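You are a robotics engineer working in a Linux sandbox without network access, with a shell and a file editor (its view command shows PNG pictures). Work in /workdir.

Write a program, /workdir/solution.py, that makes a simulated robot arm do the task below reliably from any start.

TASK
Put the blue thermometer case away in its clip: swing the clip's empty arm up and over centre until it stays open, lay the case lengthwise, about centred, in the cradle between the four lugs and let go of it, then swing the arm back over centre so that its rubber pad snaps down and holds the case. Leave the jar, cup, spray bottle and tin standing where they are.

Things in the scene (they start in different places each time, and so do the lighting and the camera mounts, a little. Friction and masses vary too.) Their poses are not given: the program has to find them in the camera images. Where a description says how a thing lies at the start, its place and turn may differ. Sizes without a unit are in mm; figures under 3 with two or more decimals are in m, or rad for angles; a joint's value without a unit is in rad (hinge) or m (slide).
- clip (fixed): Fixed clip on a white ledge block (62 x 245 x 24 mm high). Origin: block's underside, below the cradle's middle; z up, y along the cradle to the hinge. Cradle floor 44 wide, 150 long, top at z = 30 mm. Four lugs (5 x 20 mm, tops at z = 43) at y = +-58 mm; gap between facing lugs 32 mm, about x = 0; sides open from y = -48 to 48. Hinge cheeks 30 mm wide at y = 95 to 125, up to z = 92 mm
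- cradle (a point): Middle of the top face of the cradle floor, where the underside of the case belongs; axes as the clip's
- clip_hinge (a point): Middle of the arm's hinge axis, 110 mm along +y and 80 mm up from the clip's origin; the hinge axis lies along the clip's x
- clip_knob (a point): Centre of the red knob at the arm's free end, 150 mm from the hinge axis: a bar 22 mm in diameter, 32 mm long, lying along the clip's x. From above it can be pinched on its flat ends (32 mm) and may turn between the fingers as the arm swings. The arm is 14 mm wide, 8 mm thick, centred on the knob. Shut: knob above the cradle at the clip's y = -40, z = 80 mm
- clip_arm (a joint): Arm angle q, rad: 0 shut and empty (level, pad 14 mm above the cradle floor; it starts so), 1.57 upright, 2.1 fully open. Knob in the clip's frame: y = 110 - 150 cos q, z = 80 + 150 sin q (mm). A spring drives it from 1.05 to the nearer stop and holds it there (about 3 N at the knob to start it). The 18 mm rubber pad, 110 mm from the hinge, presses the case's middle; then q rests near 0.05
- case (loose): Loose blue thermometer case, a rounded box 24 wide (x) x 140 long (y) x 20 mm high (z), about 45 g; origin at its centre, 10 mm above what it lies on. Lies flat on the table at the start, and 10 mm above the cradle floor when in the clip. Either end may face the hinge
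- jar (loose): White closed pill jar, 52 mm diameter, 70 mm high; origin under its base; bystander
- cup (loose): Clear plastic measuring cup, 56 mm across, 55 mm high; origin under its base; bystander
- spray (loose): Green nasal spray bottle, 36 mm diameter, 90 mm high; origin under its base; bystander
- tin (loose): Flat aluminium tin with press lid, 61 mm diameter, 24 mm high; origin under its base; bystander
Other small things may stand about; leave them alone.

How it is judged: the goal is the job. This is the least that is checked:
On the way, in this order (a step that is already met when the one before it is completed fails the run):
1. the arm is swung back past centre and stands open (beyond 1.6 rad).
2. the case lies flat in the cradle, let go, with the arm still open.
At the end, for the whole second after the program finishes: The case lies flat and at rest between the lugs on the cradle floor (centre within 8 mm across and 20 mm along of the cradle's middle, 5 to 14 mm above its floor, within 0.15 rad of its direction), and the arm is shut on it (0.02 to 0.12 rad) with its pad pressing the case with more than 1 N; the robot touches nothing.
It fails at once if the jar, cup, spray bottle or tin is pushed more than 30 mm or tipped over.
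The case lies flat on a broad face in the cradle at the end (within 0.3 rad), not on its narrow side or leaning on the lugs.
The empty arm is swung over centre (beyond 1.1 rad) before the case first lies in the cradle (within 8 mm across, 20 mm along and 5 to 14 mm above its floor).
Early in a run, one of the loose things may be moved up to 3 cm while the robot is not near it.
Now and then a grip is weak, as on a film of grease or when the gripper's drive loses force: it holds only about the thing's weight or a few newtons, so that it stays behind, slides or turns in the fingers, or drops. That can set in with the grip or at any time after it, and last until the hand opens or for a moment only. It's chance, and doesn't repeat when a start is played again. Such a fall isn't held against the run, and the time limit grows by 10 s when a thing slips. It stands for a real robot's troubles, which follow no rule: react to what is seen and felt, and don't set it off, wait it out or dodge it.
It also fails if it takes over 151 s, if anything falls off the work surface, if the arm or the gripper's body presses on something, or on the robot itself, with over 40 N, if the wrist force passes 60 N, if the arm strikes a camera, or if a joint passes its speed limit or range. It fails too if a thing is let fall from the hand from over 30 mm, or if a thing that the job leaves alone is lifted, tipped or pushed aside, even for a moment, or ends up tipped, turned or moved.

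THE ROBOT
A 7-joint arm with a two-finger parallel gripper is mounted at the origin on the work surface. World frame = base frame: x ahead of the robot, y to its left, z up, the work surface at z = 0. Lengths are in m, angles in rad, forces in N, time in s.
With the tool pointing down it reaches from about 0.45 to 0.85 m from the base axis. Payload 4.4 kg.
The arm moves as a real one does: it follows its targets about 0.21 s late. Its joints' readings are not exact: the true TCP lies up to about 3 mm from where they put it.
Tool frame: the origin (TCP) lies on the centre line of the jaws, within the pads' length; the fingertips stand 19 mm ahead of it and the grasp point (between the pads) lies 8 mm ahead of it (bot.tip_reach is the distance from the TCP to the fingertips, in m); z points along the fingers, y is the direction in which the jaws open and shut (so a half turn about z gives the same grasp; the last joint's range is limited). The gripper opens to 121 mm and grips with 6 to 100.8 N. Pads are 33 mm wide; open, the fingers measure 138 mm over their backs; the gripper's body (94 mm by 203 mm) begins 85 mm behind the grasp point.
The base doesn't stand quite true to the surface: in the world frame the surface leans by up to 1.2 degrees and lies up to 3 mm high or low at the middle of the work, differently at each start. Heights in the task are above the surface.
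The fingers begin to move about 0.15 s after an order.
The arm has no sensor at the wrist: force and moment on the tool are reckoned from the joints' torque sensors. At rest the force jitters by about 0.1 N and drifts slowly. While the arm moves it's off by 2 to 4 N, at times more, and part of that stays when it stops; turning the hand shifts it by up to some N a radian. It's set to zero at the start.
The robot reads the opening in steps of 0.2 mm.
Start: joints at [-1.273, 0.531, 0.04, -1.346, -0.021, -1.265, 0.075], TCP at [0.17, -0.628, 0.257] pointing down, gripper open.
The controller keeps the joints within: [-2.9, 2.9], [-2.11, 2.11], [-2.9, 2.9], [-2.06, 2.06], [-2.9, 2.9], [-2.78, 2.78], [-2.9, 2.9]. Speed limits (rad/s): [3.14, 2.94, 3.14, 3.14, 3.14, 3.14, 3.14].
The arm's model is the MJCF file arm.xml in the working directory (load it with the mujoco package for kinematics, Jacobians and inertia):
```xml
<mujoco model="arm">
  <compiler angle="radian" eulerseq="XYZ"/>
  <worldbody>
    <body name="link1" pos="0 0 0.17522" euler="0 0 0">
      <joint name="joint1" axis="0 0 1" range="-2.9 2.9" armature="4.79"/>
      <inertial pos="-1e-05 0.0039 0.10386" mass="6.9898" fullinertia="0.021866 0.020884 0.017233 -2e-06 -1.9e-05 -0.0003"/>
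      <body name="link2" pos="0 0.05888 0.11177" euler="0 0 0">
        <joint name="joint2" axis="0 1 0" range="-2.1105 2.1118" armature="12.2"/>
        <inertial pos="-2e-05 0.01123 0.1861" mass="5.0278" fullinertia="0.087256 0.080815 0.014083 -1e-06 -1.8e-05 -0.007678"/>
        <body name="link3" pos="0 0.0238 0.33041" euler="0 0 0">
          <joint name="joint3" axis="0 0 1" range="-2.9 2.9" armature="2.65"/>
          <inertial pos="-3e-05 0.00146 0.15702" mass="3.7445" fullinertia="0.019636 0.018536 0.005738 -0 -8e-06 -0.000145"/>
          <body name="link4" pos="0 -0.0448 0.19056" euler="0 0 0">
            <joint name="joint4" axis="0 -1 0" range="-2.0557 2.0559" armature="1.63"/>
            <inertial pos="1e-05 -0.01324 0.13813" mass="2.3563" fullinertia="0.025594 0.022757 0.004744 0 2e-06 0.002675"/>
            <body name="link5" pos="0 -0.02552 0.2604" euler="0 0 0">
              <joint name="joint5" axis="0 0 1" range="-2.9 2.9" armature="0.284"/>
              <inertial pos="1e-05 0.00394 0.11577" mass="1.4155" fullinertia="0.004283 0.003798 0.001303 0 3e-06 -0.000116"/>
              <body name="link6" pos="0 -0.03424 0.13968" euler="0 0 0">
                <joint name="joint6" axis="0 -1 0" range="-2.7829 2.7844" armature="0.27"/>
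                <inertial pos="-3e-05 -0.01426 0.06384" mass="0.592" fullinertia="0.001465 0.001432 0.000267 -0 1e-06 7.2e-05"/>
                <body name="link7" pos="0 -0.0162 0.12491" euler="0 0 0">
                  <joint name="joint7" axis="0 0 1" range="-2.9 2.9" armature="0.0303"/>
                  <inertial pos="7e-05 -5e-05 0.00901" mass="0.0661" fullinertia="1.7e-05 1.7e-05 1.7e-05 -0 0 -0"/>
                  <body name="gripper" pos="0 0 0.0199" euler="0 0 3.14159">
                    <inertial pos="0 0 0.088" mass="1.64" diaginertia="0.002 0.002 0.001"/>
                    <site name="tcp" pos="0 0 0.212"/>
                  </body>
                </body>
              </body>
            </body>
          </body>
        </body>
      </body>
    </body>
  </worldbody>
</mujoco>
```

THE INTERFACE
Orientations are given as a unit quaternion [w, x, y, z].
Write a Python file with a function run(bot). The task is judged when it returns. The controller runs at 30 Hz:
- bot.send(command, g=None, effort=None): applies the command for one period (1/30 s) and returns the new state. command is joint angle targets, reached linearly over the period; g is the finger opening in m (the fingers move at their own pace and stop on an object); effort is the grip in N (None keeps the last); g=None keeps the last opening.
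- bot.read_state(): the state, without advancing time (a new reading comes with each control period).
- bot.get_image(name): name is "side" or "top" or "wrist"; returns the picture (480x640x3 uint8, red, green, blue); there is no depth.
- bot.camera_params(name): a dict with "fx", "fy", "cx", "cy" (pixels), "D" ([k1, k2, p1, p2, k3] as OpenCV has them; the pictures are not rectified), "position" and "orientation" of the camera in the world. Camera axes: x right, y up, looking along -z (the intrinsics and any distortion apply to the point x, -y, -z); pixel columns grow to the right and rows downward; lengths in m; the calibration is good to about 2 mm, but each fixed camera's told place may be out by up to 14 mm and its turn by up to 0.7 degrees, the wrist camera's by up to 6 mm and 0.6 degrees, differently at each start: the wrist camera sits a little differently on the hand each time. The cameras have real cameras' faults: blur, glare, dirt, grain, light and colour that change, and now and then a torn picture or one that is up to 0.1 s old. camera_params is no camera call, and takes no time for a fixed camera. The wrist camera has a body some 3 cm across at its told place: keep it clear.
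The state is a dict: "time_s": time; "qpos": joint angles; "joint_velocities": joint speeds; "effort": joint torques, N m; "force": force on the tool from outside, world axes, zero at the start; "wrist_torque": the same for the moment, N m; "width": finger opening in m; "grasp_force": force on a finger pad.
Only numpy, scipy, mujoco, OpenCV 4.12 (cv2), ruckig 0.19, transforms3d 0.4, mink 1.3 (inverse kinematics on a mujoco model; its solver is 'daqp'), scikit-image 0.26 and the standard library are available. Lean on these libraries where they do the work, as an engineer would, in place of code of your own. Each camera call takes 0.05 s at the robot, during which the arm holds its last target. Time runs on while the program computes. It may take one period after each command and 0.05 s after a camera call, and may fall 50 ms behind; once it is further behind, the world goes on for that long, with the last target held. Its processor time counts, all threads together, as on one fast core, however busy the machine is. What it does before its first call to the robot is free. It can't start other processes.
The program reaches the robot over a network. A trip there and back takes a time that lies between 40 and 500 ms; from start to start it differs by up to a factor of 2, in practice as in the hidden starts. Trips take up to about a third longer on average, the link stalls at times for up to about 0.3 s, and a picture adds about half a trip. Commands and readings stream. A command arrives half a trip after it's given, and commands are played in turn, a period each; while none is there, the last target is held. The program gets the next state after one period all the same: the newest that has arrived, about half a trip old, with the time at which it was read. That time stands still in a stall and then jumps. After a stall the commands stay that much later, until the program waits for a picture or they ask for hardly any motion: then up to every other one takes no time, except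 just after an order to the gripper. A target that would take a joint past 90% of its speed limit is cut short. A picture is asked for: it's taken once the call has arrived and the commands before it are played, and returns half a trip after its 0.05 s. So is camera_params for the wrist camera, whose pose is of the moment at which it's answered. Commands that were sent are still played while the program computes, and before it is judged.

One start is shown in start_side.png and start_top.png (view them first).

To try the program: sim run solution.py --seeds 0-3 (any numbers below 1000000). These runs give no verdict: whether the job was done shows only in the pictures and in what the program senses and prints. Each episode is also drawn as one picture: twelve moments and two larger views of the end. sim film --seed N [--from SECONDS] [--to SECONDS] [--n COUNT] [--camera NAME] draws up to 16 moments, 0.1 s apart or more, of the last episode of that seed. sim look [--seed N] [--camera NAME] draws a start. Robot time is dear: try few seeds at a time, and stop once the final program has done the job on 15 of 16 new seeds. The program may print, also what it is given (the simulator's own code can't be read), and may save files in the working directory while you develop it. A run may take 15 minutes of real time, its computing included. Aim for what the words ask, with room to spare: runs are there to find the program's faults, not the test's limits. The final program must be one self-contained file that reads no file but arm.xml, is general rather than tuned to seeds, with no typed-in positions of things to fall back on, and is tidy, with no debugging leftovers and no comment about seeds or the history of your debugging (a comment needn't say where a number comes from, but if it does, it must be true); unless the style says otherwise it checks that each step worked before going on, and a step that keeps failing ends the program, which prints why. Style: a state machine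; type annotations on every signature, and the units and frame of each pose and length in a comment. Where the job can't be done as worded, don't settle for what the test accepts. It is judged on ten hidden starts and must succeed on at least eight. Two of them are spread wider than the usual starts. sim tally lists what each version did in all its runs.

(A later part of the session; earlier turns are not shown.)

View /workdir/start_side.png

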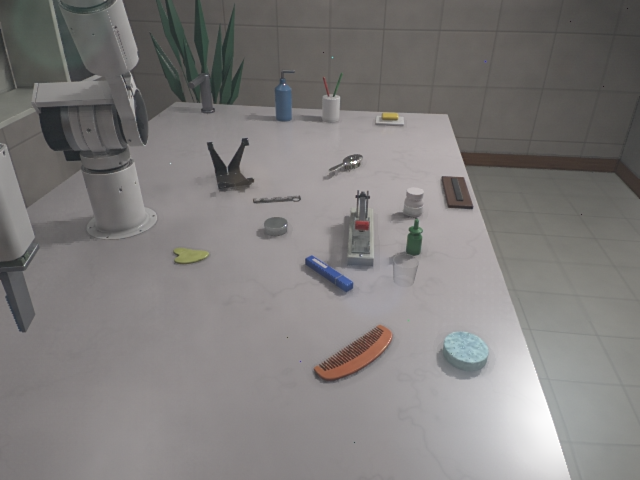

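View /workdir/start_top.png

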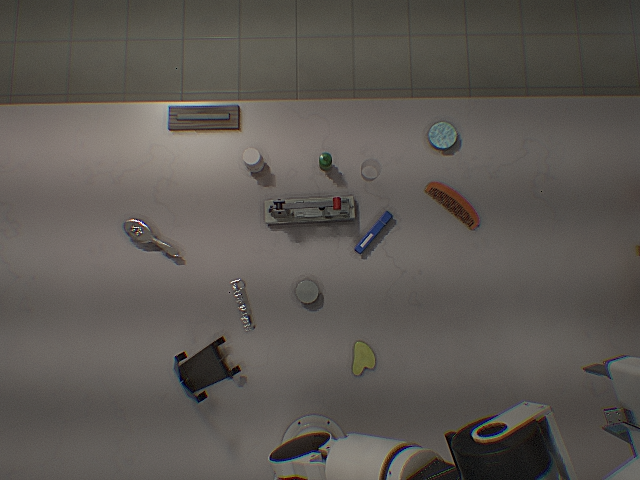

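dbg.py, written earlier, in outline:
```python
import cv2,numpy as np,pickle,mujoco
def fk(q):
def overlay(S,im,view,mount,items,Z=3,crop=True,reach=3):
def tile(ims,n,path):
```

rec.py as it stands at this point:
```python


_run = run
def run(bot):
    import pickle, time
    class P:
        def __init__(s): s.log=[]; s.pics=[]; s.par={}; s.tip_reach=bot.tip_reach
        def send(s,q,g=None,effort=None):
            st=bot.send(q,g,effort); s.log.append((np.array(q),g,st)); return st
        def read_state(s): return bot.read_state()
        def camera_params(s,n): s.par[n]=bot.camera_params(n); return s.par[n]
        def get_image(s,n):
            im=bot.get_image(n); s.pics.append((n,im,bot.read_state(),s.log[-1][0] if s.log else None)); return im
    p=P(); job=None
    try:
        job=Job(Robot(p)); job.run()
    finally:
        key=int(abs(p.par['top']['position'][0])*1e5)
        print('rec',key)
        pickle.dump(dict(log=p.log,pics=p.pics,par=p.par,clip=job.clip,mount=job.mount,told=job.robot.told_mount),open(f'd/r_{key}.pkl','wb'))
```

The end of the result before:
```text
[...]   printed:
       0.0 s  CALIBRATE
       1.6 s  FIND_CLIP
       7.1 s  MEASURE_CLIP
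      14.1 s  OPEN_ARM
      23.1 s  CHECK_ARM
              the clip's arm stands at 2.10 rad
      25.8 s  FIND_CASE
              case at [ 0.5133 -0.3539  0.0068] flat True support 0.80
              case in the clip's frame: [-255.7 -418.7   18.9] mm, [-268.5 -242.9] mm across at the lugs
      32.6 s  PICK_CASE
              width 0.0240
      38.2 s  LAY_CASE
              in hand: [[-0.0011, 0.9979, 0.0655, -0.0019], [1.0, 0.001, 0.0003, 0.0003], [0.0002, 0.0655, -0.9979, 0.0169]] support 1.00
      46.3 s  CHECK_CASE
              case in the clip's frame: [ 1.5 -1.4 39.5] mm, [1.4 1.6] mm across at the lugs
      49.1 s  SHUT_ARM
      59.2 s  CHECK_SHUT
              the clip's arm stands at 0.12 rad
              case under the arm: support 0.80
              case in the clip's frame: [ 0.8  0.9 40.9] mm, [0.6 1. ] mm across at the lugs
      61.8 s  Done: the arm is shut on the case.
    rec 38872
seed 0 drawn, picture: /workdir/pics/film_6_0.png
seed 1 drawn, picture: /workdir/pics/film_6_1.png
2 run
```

View /workdir/pics/film_6_0.png

```bash
cd /workdir; cat > an.py <<'E'
from dbg import *; import sys, solution as S
try:
    import matplotlib; have=True
except: have=False
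def plot(key):
    r=pickle.load(open(f'd/r_{key}.pkl','rb')); C=r['clip']; Ci=np.linalg.inv(C)
    t=np.array([l[2]['time_s'] for l in r['log']]); F=np.array([l[2]['force'] for l in r['log']])@C[:3,:3]
    w=np.array([l[2]['width'] for l in r['log']]); gf=np.array([l[2]['grasp_force'] for l in r['log']]); P=np.array([(Ci@fk(l[2]['qpos']))[:3,3] for l in r['log']])
    im=np.full((420,1900,3),255,np.uint8); sx=1880/t[-1]
    for v in range(-30,31,10): cv2.line(im,(0,210-v*6),(1900,210-v*6),(220,220,220)); cv2.putText(im,str(v),(0,210-v*6),0,.4,(0,0,0))
    for s in range(0,int(t[-1]),5): cv2.putText(im,str(s),(int(s*sx),415),0,.4,(0,0,0))
    for y,c in ((F[:,0],(0,0,255)),(F[:,1],(0,160,0)),(F[:,2],(255,0,0)),(w*250,(0,0,0)),(gf,(200,0,200)),(P[:,2]*100-30,(0,180,220))):
        cv2.polylines(im,[np.c_[t*sx,210-y*6].astype(np.int32)],False,c)
    print(key,dv(np.eye(4),C),dv(C*0+S.level_pose(C[:3,3],S.heading(C)),C)[3:5],dv(r['told'],r['mount']))
    return im
if __name__=='__main__':
    tile([plot(k) for k in sys.argv[1:]],1,'d/f.png')
    r=pickle.load(open(f'd/r_{sys.argv[1]}.pkl','rb')); tile([cv2.resize(p[1][...,::-1],(480,360)) for p in r['pics']],4,'d/p.png')
E
python an.py 37937 38872
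```

View /workdir/d/f.png

View /workdir/d/p.png

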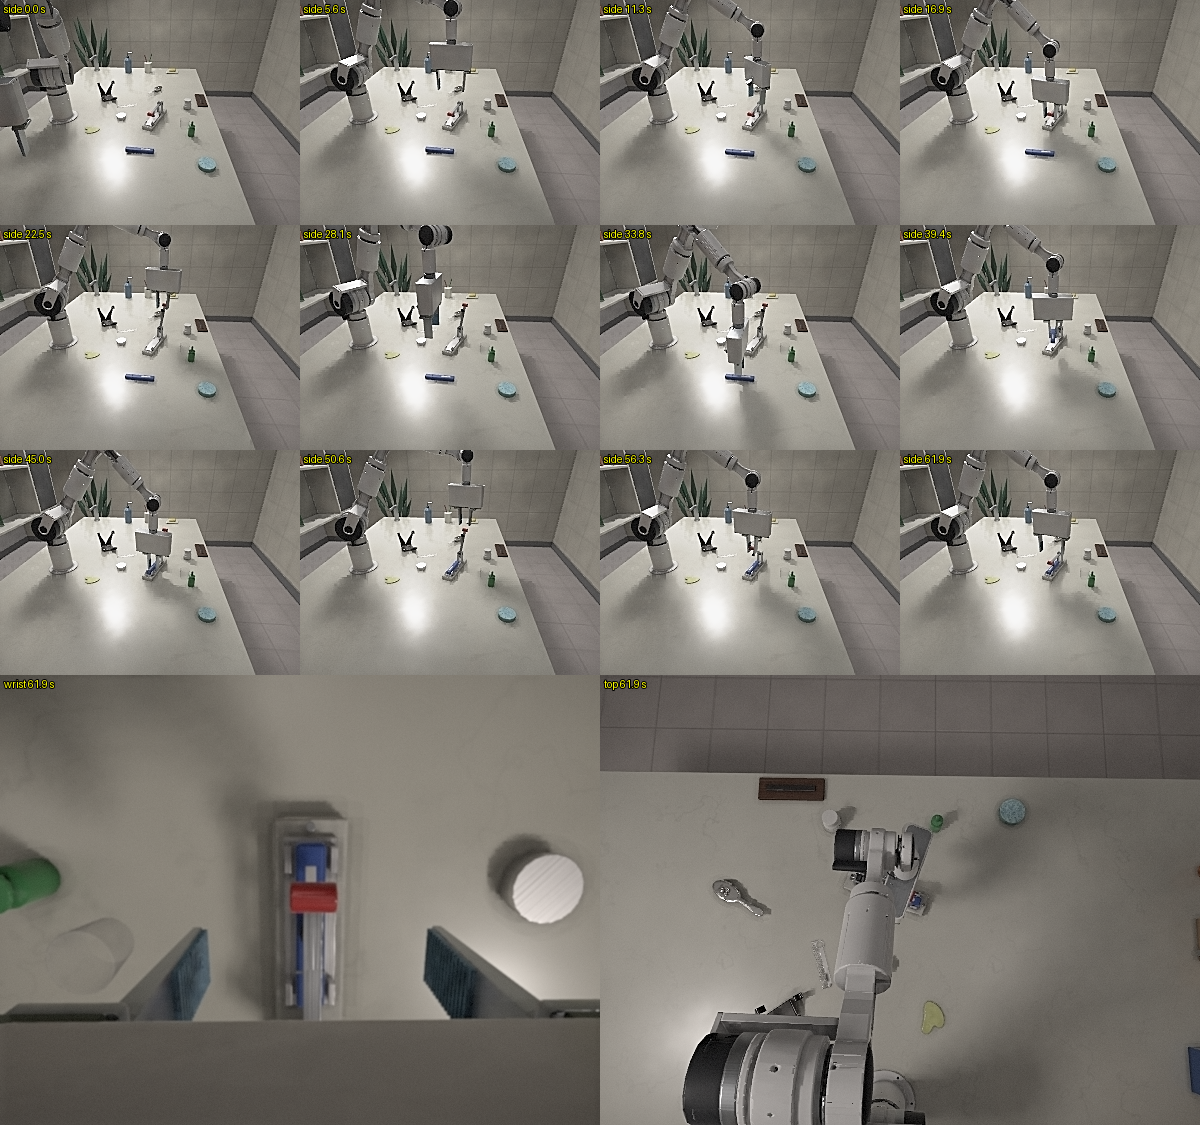

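```text
37937 [576.3291 -24.4725  -3.1327   1.0111  -0.0787 -18.9874] [1.0056 0.0888] [-3.0331 -2.8456  0.7507  0.2172  0.4036  0.2108]
38872 [624.6334 123.9888  -9.4236   0.6433   0.7219  18.2637] [0.7465 0.6081] [ 3.5165 -1.8552 -0.1467  0.1777  0.1173  0.1045]
```

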